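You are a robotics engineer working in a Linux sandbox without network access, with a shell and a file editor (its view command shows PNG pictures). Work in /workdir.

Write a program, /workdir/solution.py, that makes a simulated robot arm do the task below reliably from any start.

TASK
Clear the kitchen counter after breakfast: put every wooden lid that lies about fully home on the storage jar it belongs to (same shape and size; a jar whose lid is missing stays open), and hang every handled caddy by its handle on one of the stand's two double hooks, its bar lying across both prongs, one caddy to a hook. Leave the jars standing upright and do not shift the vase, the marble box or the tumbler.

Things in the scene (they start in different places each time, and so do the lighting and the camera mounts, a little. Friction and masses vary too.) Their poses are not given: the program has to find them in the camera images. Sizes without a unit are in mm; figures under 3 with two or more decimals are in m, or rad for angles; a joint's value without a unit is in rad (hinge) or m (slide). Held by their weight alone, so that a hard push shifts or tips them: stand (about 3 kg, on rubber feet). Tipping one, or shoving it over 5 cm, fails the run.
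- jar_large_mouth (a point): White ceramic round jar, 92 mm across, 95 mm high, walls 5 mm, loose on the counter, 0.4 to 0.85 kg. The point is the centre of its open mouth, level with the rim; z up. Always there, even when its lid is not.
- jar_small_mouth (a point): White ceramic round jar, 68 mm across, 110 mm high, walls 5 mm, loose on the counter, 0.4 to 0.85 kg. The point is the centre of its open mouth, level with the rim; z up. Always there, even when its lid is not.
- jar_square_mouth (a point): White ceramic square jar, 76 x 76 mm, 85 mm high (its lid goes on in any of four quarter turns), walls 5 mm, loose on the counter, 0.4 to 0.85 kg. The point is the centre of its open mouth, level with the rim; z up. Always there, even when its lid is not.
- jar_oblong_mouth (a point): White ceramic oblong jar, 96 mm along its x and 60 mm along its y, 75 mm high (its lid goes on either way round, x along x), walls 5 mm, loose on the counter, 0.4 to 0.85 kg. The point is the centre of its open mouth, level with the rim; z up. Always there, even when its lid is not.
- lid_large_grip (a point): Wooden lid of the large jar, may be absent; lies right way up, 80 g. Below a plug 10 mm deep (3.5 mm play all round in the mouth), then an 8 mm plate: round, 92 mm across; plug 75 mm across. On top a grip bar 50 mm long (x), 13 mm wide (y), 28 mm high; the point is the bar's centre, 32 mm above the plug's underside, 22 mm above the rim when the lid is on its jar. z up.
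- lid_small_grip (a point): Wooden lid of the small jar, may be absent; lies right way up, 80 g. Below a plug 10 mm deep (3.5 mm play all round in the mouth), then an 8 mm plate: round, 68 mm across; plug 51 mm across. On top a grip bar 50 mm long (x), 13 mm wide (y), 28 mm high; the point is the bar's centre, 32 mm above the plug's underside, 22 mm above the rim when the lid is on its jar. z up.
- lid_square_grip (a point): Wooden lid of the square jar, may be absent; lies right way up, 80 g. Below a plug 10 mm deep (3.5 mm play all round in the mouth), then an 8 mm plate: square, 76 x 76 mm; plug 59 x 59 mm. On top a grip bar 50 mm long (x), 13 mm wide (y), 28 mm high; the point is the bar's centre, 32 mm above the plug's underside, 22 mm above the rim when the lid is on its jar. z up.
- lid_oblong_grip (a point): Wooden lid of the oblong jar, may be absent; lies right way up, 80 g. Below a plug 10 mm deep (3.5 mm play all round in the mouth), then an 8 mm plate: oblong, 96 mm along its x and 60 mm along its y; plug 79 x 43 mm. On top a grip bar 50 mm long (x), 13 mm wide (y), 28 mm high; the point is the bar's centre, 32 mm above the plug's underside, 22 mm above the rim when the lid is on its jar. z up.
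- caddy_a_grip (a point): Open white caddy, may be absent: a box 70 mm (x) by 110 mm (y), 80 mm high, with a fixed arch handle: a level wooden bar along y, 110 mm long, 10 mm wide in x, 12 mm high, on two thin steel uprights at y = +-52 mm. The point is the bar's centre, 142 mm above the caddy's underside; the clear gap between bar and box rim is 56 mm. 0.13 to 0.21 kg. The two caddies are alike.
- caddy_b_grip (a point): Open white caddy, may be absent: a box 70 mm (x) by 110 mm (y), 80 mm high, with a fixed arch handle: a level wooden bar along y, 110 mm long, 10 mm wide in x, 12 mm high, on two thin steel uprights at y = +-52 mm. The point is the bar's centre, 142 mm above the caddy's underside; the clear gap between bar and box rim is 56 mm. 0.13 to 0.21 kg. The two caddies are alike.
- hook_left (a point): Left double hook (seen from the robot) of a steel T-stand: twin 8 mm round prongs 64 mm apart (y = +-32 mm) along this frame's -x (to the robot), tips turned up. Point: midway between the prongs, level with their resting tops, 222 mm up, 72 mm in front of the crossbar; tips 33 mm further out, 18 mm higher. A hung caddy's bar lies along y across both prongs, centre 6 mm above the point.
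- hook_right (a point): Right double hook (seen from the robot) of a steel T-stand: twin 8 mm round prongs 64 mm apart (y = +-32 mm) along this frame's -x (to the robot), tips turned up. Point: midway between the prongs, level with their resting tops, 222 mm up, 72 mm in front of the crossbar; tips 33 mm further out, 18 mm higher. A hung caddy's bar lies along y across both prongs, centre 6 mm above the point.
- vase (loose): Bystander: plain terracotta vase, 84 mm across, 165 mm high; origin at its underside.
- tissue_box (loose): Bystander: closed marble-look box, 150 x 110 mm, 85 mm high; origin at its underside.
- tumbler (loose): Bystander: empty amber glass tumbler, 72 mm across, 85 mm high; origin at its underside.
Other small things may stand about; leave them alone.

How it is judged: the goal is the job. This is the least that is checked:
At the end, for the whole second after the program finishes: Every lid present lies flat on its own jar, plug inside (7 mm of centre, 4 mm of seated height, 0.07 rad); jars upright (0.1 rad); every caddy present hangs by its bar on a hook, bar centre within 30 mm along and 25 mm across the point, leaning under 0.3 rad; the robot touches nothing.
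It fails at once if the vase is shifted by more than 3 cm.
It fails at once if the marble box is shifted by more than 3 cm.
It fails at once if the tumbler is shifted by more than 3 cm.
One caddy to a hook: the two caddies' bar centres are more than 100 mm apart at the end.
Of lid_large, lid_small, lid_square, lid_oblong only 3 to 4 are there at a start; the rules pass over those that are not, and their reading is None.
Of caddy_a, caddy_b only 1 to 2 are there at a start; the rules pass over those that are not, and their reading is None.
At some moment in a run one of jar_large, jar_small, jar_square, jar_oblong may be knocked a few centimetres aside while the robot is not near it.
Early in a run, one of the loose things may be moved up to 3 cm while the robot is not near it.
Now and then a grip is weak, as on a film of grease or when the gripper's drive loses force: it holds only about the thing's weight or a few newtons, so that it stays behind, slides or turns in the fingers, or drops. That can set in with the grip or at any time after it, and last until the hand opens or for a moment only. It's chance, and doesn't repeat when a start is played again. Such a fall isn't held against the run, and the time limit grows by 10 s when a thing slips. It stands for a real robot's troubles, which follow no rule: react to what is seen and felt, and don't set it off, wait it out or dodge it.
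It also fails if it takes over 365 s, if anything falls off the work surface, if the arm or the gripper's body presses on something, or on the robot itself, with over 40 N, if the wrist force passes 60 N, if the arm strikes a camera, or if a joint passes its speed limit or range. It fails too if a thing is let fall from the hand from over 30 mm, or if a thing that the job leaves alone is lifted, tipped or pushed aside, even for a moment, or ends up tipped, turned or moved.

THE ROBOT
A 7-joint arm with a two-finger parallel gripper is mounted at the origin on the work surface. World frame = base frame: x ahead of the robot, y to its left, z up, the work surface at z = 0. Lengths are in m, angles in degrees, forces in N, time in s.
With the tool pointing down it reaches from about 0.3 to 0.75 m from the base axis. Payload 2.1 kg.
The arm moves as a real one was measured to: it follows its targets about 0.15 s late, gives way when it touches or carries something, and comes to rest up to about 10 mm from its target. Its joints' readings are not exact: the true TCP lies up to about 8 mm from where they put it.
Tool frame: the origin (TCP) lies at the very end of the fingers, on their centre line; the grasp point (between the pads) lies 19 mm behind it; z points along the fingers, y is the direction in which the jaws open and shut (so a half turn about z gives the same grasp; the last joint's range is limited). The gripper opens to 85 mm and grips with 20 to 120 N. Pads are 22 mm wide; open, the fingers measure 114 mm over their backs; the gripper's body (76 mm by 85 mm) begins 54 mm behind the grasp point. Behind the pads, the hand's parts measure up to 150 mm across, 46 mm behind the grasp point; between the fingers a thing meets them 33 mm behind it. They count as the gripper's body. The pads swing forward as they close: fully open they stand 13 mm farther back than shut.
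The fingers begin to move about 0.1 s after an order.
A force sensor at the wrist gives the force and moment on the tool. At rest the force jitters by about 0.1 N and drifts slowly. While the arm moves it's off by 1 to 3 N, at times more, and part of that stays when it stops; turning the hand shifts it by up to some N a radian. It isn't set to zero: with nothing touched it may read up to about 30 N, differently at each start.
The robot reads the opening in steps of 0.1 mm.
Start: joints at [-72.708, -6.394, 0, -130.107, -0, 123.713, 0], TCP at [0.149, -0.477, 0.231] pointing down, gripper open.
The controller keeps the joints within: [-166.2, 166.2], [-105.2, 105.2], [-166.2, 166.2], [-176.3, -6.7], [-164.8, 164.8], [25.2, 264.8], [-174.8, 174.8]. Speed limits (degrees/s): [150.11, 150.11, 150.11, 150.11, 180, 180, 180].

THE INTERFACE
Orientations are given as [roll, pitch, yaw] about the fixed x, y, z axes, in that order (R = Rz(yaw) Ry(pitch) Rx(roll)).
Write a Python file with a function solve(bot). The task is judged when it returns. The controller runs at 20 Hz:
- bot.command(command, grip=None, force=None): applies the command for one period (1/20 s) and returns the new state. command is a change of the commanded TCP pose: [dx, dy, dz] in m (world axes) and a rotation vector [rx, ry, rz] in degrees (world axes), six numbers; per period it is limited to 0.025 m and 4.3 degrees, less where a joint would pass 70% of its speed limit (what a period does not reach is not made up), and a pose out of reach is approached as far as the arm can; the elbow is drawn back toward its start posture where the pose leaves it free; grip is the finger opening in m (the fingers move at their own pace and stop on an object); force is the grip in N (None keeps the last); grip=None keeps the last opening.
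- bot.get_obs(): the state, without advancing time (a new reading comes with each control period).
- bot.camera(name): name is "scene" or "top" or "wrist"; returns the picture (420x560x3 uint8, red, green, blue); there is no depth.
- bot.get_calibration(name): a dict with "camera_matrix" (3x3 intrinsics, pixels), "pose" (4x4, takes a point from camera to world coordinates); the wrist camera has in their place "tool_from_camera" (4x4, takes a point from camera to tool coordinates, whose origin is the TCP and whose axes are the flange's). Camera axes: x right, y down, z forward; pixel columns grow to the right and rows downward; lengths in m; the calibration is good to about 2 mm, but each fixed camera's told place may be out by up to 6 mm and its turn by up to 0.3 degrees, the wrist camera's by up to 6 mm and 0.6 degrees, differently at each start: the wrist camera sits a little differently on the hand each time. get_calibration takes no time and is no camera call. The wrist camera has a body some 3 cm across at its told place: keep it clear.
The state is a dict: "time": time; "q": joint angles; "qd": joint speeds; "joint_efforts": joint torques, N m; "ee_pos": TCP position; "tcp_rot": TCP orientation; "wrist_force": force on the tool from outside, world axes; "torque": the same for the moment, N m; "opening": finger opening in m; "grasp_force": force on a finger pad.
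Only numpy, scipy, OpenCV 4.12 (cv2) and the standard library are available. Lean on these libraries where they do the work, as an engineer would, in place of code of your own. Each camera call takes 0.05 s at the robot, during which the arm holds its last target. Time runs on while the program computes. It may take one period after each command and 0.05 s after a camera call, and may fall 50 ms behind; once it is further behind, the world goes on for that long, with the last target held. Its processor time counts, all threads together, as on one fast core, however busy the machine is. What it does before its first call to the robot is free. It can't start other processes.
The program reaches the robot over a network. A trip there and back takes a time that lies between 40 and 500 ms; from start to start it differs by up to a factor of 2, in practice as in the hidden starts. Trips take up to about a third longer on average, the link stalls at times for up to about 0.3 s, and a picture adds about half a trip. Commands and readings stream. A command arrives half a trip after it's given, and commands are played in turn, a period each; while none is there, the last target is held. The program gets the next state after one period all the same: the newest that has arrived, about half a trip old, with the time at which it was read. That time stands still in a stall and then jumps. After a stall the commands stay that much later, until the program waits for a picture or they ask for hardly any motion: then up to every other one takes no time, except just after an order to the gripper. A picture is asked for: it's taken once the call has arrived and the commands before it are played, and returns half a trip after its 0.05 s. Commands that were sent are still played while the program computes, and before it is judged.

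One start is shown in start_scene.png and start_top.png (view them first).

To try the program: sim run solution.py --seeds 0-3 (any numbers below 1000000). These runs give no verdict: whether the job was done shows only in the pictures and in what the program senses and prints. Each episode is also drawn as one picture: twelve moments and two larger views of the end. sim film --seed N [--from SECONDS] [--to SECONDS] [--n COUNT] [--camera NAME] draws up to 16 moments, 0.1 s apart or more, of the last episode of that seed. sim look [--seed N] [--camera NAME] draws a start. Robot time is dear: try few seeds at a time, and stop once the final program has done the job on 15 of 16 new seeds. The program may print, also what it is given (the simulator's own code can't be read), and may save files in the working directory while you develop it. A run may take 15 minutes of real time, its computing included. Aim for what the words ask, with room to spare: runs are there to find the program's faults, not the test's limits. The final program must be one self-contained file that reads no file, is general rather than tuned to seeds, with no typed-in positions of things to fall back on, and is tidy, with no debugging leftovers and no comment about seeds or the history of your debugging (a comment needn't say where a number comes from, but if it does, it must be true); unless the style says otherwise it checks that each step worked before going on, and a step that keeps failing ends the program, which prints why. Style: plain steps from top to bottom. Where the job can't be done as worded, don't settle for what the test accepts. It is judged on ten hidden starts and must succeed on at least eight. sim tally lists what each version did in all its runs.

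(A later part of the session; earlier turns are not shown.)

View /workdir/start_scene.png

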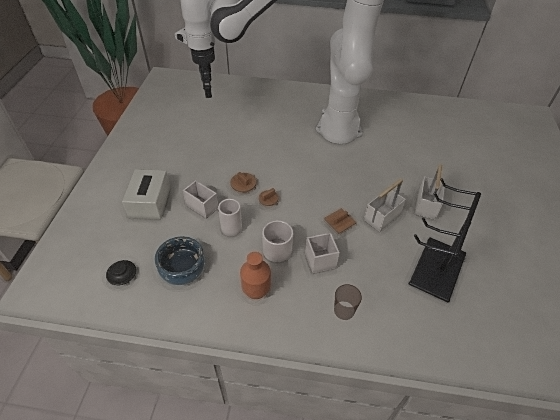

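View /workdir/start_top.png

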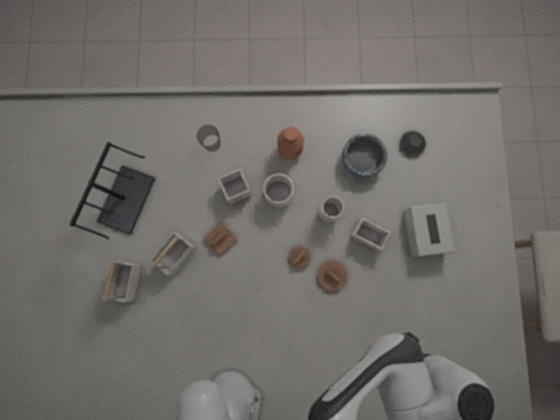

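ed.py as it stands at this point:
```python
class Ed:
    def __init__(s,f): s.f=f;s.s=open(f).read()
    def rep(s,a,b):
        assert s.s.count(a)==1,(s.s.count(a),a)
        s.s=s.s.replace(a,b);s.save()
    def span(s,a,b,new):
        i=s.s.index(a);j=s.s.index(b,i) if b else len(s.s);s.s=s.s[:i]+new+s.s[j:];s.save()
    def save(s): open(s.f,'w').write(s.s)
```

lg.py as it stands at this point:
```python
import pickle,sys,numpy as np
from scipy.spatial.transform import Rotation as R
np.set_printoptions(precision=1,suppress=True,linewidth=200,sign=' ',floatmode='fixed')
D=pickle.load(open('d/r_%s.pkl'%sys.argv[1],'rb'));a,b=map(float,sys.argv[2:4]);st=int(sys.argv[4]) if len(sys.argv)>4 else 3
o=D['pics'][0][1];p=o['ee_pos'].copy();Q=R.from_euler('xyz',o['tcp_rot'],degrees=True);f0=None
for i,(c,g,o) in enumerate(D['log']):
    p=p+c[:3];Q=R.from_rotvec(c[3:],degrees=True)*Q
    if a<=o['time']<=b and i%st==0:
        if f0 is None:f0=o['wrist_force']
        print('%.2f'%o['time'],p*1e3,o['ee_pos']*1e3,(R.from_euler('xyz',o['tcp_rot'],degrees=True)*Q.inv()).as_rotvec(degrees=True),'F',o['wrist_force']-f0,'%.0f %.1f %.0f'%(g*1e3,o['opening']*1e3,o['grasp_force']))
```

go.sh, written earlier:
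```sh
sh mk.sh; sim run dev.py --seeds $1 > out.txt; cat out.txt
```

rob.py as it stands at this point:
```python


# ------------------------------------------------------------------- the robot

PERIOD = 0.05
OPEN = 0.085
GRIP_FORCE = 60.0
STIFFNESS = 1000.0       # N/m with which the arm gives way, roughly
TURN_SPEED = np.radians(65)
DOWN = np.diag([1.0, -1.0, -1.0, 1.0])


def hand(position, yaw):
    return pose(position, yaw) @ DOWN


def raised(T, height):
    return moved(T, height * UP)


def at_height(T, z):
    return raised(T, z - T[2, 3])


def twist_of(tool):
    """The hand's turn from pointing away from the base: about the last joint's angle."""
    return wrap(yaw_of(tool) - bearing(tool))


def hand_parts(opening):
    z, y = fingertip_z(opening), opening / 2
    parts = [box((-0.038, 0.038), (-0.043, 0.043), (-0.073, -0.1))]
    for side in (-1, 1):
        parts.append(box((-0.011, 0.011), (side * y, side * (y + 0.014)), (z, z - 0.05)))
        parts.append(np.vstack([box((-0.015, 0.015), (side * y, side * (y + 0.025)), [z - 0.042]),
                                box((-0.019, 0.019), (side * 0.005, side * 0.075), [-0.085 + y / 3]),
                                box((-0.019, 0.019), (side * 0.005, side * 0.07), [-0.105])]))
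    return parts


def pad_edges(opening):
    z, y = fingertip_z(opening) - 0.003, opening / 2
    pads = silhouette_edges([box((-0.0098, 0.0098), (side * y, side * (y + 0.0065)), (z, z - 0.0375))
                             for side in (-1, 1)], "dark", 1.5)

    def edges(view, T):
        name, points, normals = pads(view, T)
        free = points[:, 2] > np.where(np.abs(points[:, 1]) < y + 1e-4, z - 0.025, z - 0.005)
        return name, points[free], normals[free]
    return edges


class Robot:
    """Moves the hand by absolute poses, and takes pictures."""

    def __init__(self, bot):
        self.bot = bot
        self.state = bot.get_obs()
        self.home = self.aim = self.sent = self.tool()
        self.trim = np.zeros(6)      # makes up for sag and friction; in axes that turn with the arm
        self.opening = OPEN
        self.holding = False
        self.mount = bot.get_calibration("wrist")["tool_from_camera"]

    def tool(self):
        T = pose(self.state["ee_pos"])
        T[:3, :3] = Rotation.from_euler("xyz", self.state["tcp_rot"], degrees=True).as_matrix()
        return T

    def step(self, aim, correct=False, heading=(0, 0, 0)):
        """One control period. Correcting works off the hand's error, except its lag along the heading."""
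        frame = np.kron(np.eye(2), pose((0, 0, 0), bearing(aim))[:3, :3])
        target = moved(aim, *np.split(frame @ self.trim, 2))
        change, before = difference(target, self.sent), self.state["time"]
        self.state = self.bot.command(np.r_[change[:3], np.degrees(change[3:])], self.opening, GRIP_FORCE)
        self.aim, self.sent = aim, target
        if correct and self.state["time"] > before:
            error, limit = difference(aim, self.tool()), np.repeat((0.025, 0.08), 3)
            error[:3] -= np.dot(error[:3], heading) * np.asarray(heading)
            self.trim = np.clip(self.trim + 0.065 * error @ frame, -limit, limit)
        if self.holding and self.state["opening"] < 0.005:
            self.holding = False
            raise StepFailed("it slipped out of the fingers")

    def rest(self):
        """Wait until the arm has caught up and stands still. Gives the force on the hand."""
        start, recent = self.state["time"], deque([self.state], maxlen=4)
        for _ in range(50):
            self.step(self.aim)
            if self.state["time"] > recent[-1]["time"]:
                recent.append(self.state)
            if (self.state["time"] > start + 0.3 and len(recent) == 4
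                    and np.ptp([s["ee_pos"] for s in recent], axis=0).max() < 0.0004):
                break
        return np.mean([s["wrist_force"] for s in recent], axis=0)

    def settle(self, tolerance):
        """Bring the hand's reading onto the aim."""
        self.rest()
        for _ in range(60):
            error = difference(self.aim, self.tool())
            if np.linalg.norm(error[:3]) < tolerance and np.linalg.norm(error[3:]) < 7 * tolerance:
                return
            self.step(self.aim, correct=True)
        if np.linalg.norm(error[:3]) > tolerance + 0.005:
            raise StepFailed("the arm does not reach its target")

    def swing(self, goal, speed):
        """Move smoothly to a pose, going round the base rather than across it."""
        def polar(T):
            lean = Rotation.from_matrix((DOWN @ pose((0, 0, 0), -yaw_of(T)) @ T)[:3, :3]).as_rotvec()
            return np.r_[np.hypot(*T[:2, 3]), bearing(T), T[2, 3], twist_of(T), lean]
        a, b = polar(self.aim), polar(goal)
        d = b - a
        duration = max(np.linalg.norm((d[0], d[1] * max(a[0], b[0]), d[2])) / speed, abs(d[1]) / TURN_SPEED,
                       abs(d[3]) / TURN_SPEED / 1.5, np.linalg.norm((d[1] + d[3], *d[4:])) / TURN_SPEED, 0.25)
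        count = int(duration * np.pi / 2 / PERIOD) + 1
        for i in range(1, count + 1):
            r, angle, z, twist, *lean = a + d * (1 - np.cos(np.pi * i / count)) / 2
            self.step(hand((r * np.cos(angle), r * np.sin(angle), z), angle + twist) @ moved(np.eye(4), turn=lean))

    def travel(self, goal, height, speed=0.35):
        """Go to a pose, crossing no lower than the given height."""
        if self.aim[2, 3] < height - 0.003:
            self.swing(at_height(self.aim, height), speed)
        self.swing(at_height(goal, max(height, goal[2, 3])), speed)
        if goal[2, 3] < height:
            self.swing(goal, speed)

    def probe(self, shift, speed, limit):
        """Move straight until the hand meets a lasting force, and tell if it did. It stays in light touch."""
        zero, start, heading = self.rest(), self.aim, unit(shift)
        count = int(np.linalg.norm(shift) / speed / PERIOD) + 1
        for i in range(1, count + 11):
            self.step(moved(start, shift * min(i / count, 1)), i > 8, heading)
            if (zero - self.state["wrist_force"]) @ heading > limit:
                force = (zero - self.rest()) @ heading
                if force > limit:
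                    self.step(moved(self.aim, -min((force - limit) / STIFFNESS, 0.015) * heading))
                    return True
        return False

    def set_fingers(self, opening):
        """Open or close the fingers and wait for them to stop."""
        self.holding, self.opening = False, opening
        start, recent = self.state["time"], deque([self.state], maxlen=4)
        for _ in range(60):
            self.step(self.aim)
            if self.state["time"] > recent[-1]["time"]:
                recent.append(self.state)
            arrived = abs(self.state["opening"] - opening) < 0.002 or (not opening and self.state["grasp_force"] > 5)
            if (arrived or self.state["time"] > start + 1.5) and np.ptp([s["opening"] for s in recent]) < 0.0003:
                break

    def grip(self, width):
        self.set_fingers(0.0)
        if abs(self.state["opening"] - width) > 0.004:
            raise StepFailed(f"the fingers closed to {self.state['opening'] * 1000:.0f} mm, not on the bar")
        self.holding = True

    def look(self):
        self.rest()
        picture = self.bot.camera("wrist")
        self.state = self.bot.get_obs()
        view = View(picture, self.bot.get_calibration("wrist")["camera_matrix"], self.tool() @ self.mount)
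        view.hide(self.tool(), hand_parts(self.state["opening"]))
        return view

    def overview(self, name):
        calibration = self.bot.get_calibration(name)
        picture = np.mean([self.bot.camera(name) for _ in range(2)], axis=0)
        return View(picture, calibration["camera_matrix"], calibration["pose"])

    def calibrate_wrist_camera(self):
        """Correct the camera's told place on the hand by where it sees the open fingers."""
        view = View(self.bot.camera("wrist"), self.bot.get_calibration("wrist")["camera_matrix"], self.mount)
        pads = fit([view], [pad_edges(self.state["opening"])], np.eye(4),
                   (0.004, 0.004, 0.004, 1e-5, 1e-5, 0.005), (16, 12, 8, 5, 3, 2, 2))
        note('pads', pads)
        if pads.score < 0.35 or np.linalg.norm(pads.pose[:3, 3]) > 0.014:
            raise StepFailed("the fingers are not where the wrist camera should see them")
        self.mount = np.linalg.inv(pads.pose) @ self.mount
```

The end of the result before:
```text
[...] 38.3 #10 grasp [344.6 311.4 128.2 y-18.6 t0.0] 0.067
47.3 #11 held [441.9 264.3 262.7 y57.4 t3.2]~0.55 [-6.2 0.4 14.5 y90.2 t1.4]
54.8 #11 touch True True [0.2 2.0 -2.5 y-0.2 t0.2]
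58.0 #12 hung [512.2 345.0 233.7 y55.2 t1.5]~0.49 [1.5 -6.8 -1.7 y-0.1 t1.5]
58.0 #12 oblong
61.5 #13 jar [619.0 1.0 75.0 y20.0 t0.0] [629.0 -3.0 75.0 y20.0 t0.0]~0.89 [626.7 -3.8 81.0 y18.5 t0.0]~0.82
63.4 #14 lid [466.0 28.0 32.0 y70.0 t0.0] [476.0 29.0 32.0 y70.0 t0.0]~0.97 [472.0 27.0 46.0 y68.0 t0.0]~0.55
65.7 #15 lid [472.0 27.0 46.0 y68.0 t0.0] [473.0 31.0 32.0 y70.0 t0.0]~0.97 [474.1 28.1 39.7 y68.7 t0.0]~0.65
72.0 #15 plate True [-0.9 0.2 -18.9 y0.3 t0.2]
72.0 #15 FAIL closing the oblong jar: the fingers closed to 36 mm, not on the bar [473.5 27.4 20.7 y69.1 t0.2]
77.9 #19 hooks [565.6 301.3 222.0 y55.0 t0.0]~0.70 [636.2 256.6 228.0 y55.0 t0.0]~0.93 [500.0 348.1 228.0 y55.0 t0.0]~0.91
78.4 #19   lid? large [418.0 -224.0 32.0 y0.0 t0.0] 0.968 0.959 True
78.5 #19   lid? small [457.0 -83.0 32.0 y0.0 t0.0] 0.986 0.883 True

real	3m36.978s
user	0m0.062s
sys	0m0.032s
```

```bash
cd /workdir; python3 - <<'E'
from ed import Ed
r=Ed('rob.py')
r.span("        start, recent = self.state[\"time\"], deque([self.state], maxlen=4)\n        for _ in range(60):","    def grip",'''        start, recent = self.state, deque([self.state], maxlen=4)
        for _ in range(50):
            self.step(self.aim)
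            if self.state["time"] > recent[-1]["time"]:
                recent.append(self.state)
            now = self.state["opening"]
            obeyed = abs(now - opening) < 0.002 or abs(now - start["opening"]) > 0.004
            if obeyed and len(recent) == 4 and np.ptp([s["opening"] for s in recent]) < 0.0003:
                break

''')
E
python3 lg.py 34801 15.5 21.7 5; sh go.sh 7; cat > nt.sh <<'E'
for f in $(grep -o 'd/r_[0-9]*' out.txt); do echo == $f; grep -E "${1:-.}" $f.txt | grep -v 'lid?' ; done | cut -c1-170
E
sh nt.sh | tail -42
```

```text
15.60 [ 429.3  190.3  170.7] [ 428.1  185.4  173.2] [-1.3  1.2  1.1] F [ 0.0  0.0  0.0] 40 40.0 0
15.87 [ 429.3  190.3  160.9] [ 427.9  185.4  172.8] [-1.3  1.1  1.1] F [ 0.2 -0.3  0.4] 40 40.0 0
16.12 [ 429.4  190.6  151.1] [ 425.4  184.4  166.0] [-1.3  1.0  1.1] F [ 0.0 -0.3  0.5] 40 40.0 0
16.38 [ 430.0  191.3  141.3] [ 425.2  184.4  155.7] [-1.3  1.0  1.2] F [ 0.2  0.1  0.3] 40 40.0 0
16.62 [ 430.5  191.9  131.6] [ 426.0  185.0  145.8] [-1.4  0.9  1.3] F [ 0.1 -0.0  0.1] 40 40.0 0
16.87 [ 430.7  192.3  129.6] [ 426.5  185.7  136.5] [-1.3  0.9  1.3] F [-0.1 -0.2  0.2] 40 40.0 0
17.10 [ 430.8  192.5  129.6] [ 427.1  186.3  130.1] [-1.3  0.9  1.2] F [ 0.2 -0.2  0.0] 40 40.0 0
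17.37 [ 430.8  192.5  129.6] [ 427.4  186.6  130.1] [-1.2  0.9  1.2] F [ 0.0 -0.1  0.4] 40 40.0 0
17.62 [ 430.8  192.5  129.6] [ 427.4  186.7  130.1] [-1.2  0.9  1.2] F [-0.0 -0.1  0.2] 0 40.0 0
17.86 [ 430.8  192.5  129.6] [ 427.4  186.7  130.1] [-1.2  0.9  1.1] F [ 0.0 -0.1 -0.0] 0 32.9 0
18.12 [ 430.8  192.5  129.6] [ 427.7  186.8  130.2] [-1.1  0.8  1.1] F [-0.0 -0.1 -0.6] 0 8.6 60
18.36 [ 430.8  192.5  141.3] [ 427.7  186.8  130.2] [-1.1  0.8  1.1] F [-0.1 -0.2 -0.3] 0 8.6 60
18.62 [ 430.8  192.5  181.1] [ 428.4  187.2  130.8] [-1.1  0.8  1.1] F [-0.8 -0.2 -2.2] 0 8.6 60
18.88 [ 430.8  192.5  226.6] [ 438.5  191.3  156.5] [-0.6 -0.6  1.1] F [-0.4  0.2 -2.2] 0 8.6 60
19.11 [ 430.8  192.5  251.0] [ 438.9  191.3  206.5] [-0.5 -1.0  1.0] F [ 0.4  0.1 -1.9] 0 8.6 60
19.37 [ 439.2  192.3  251.7] [ 435.7  189.9  243.5] [-0.5 -1.1 -0.5] F [ 0.2  0.3 -0.3] 0 9.7 14
19.61 [ 470.4  190.6  251.7] [ 435.3  189.0  248.0] [-0.3 -0.8 -6.0] F [-0.1  0.2 -2.0] 0 8.2 64
19.88 [ 515.1  185.5  251.7] [ 454.1  187.0  251.8] [  0.3  -1.0 -11.0] F [-0.6  0.6 -1.1] 0 8.2 64
20.12 [ 558.4  177.6  251.7] [ 494.9  184.0  251.2] [  0.6  -1.3 -12.1] F [-1.2 -1.1 -1.3] 0 8.2 64
20.37 [ 586.0  171.0  251.7] [ 542.3  176.6  249.4] [ 0.2 -1.7 -9.1] F [ 0.5 -0.3 -1.4] 0 8.2 64
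20.61 [ 590.9  169.7  251.7] [ 576.9  168.1  248.6] [-0.5 -1.6 -3.9] F [ 0.6  0.4 -1.8] 0 8.2 64
20.86 [ 590.9  169.7  251.7] [ 591.2  165.5  247.7] [-0.9 -1.3 -1.0] F [ 0.3 -0.5 -1.5] 0 8.2 64
21.11 [ 590.9  169.7  251.7] [ 591.3  165.5  248.4] [-1.0 -1.1 -0.6] F [-0.2 -0.4 -1.4] 0 8.2 64
seed 7: ran (261.51 s, 4.35 s of it while the program computed)
  peaks (forces smoothed over 0.04 s; joint_speed as a share of its limit): {'wrist_N': 17.12, 'joint_speed': 0.46}
  printed:
    115 s, closing the large jar: the lid does not lie flat on its jar
    170 s, closing the large jar: the jar has moved
    Done: 4 lids on their jars, 2 caddies hung.
    d/r_33486
seed 7 drawn, picture: /workdir/pics/film_22_7.png
1 run
119.1 #26 hooks [565.6 301.4 222.0 y55.0 t0.0]~0.73 [630.3 256.7 228.0 y55.0 t0.0]~0.93 [494.0 351.2 228.0 y55.0 t0.0]~0.91
119.8 #26 survey {1, -1} small [457.0 -83.0 32.0 y0.0 t0.0] large [616.0 -173.0 117.0 y0.0 t0.0] square [352.0 -305.0 32.0 y5.0 t0.0] ['large']
119.8 #26 large
129.9 #29 fallen [616.0 -173.0 117.0 y0.0 t0.0] [620.6 -173.2 124.6 y165.4 t2.7]~1.04
149.3 #30 jar [627.2 -156.2 99.3 y-14.0 t0.0] [625.2 -172.2 95.0 y0.0 t0.0]~0.99 [623.3 -172.9 99.8 y-0.0 t0.0]~0.72
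151.4 #31 lid [418.0 -224.0 32.0 y0.0 t0.0] [422.0 -226.0 32.0 y0.0 t0.0]~0.96 [416.2 -225.9 40.1 y151.9 t0.0]~0.73
152.8 #32 lid [416.2 -225.9 40.1 y-28.1 t0.0] [417.2 -221.9 32.0 y0.0 t0.0]~0.95 [416.2 -225.6 39.8 y151.5 t0.0]~0.68
157.9 #32 plate True [-1.0 -0.2 -19.2 y0.0 t0.2]
162.8 #33 held [2.7 0.4 13.6 y0.0 t0.0]~0.84 [2.6 0.3 14.1 y0.0 t0.0]~0.88
162.8 #33 jar again [622.7 -172.6 99.8 y-15.5 t0.0]~0.28 [-0.6 0.1 -0.0 y-0.0 t0.0]
170.5 #33 FAIL closing the large jar: the jar has moved [416.3 -225.2 18.9 y-28.5 t0.2]
174.6 #37 hooks [567.6 303.4 222.0 y55.0 t0.0]~0.70 [632.3 255.7 228.0 y55.0 t0.0]~0.93 [493.0 350.2 228.0 y55.0 t0.0]~0.91
175.4 #37 survey {1, -1} small [457.0 -83.0 32.0 y0.0 t0.0] large [409.0 -233.0 32.0 y0.0 t0.0] square [349.0 -308.0 32.0 y5.0 t0.0] []
175.4 #37 large
179.8 #38 jar [616.0 -167.0 95.0 y0.0 t0.0] [626.0 -173.0 95.0 y0.0 t0.0]~0.90 [623.8 -173.9 99.5 y-0.0 t0.0]~0.61
181.8 #39 lid [409.0 -233.0 32.0 y0.0 t0.0] [416.0 -232.0 32.0 y0.0 t0.0]~0.93 [413.4 -235.3 41.0 y152.7 t0.0]~0.76
183.2 #40 lid [413.4 -235.3 41.0 y-27.3 t0.0] [414.4 -234.3 32.0 y0.0 t0.0]~0.93 [413.7 -234.6 40.1 y153.7 t0.0]~0.70
188.5 #40 plate True [-0.8 0.2 -19.4 y0.0 t0.1]
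193.5 #41 held [2.9 0.4 13.6 y0.0 t0.0]~0.85 [2.8 0.3 14.1 y0.0 t0.0]~0.81
193.5 #41 jar again [622.7 -173.2 99.5 y-15.6 t0.0]~0.37 [-1.2 0.3 -0.0 y-0.0 t0.0]
199.6 #41 seat True [0.9 -0.3 1.0 y-0.1 t0.7]
202.7 #42 on jar [621.7 -180.6 122.9 y-16.9 t2.5]~0.69 [1.0 -7.3 1.4 y-1.4 t2.5]
202.7 #42 small
204.7 #43 jar [499.0 -305.0 110.0 y0.0 t0.0] [507.0 -311.0 110.0 y0.0 t0.0]~0.94 [505.8 -311.2 113.4 y-0.0 t0.0]~0.65
206.8 #44 lid [457.0 -83.0 32.0 y0.0 t0.0] [464.0 -85.0 32.0 y0.0 t0.0]~0.97 [463.8 -84.9 41.2 y7.1 t0.0]~0.75
208.5 #45 lid [463.8 -84.9 41.2 y7.1 t0.0] [464.8 -83.9 32.0 y0.0 t0.0]~0.97 [463.9 -84.3 41.8 y8.4 t0.0]~0.68
215.7 #45 plate True [1.1 0.0 -21.1 y0.0 t0.2]
220.9 #46 held [2.1 0.3 13.2 y0.0 t0.0]~0.74 [2.4 0.4 12.7 y-0.0 t0.0]~0.66
220.9 #46 jar again [505.3 -310.7 113.4 y-31.6 t0.0]~0.44 [-0.6 0.2 0.0 y0.0 t0.0]
226.2 #46 seat True [-1.2 -0.3 1.4 y0.0 t0.4]
229.4 #47 on jar [503.9 -314.3 136.1 y-31.2 t1.1]~0.86 [0.7 -3.9 0.7 y0.4 t1.1]
229.4 #47 square
231.6 #48 jar [469.0 -407.0 85.0 y10.0 t0.0] [477.0 -415.0 85.0 y10.0 t0.0]~0.98 [475.6 -412.9 91.0 y9.6 t0.0]~0.82
233.7 #49 lid [349.0 -308.0 32.0 y5.0 t0.0] [353.0 -316.0 32.0 y0.0 t0.0]~0.97 [351.5 -315.2 35.6 y2.5 t0.0]~0.82
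235.7 #50 lid [351.5 -315.2 35.6 y2.5 t0.0] [352.5 -314.2 32.0 y5.0 t0.0]~0.97 [350.7 -314.4 38.4 y2.7 t0.0]~0.64
242.0 #50 plate True [0.2 -0.5 -17.7 y-0.1 t0.1]
247.5 #51 held [2.6 0.1 12.9 y0.2 t0.0]~0.88 [2.6 0.1 12.7 y0.2 t0.0]~0.87
247.5 #51 jar again [475.4 -412.5 91.0 y-80.1 t0.0]~0.85 [-0.5 -0.1 -0.0 y0.3 t0.0]
253.1 #51 seat True [-0.1 0.1 -1.2 y0.0 t0.5]
256.2 #52 on jar [471.2 -415.7 111.5 y-80.1 t0.5]~0.92 [2.5 -4.7 -1.5 y0.0 t0.5]
259.4 #56 hooks [565.6 301.4 222.0 y55.0 t0.0]~0.73 [630.3 256.7 228.0 y55.0 t0.0]~0.93 [494.0 351.2 228.0 y55.0 t0.0]~0.91
260.0 #56 survey {1, -1} []
```

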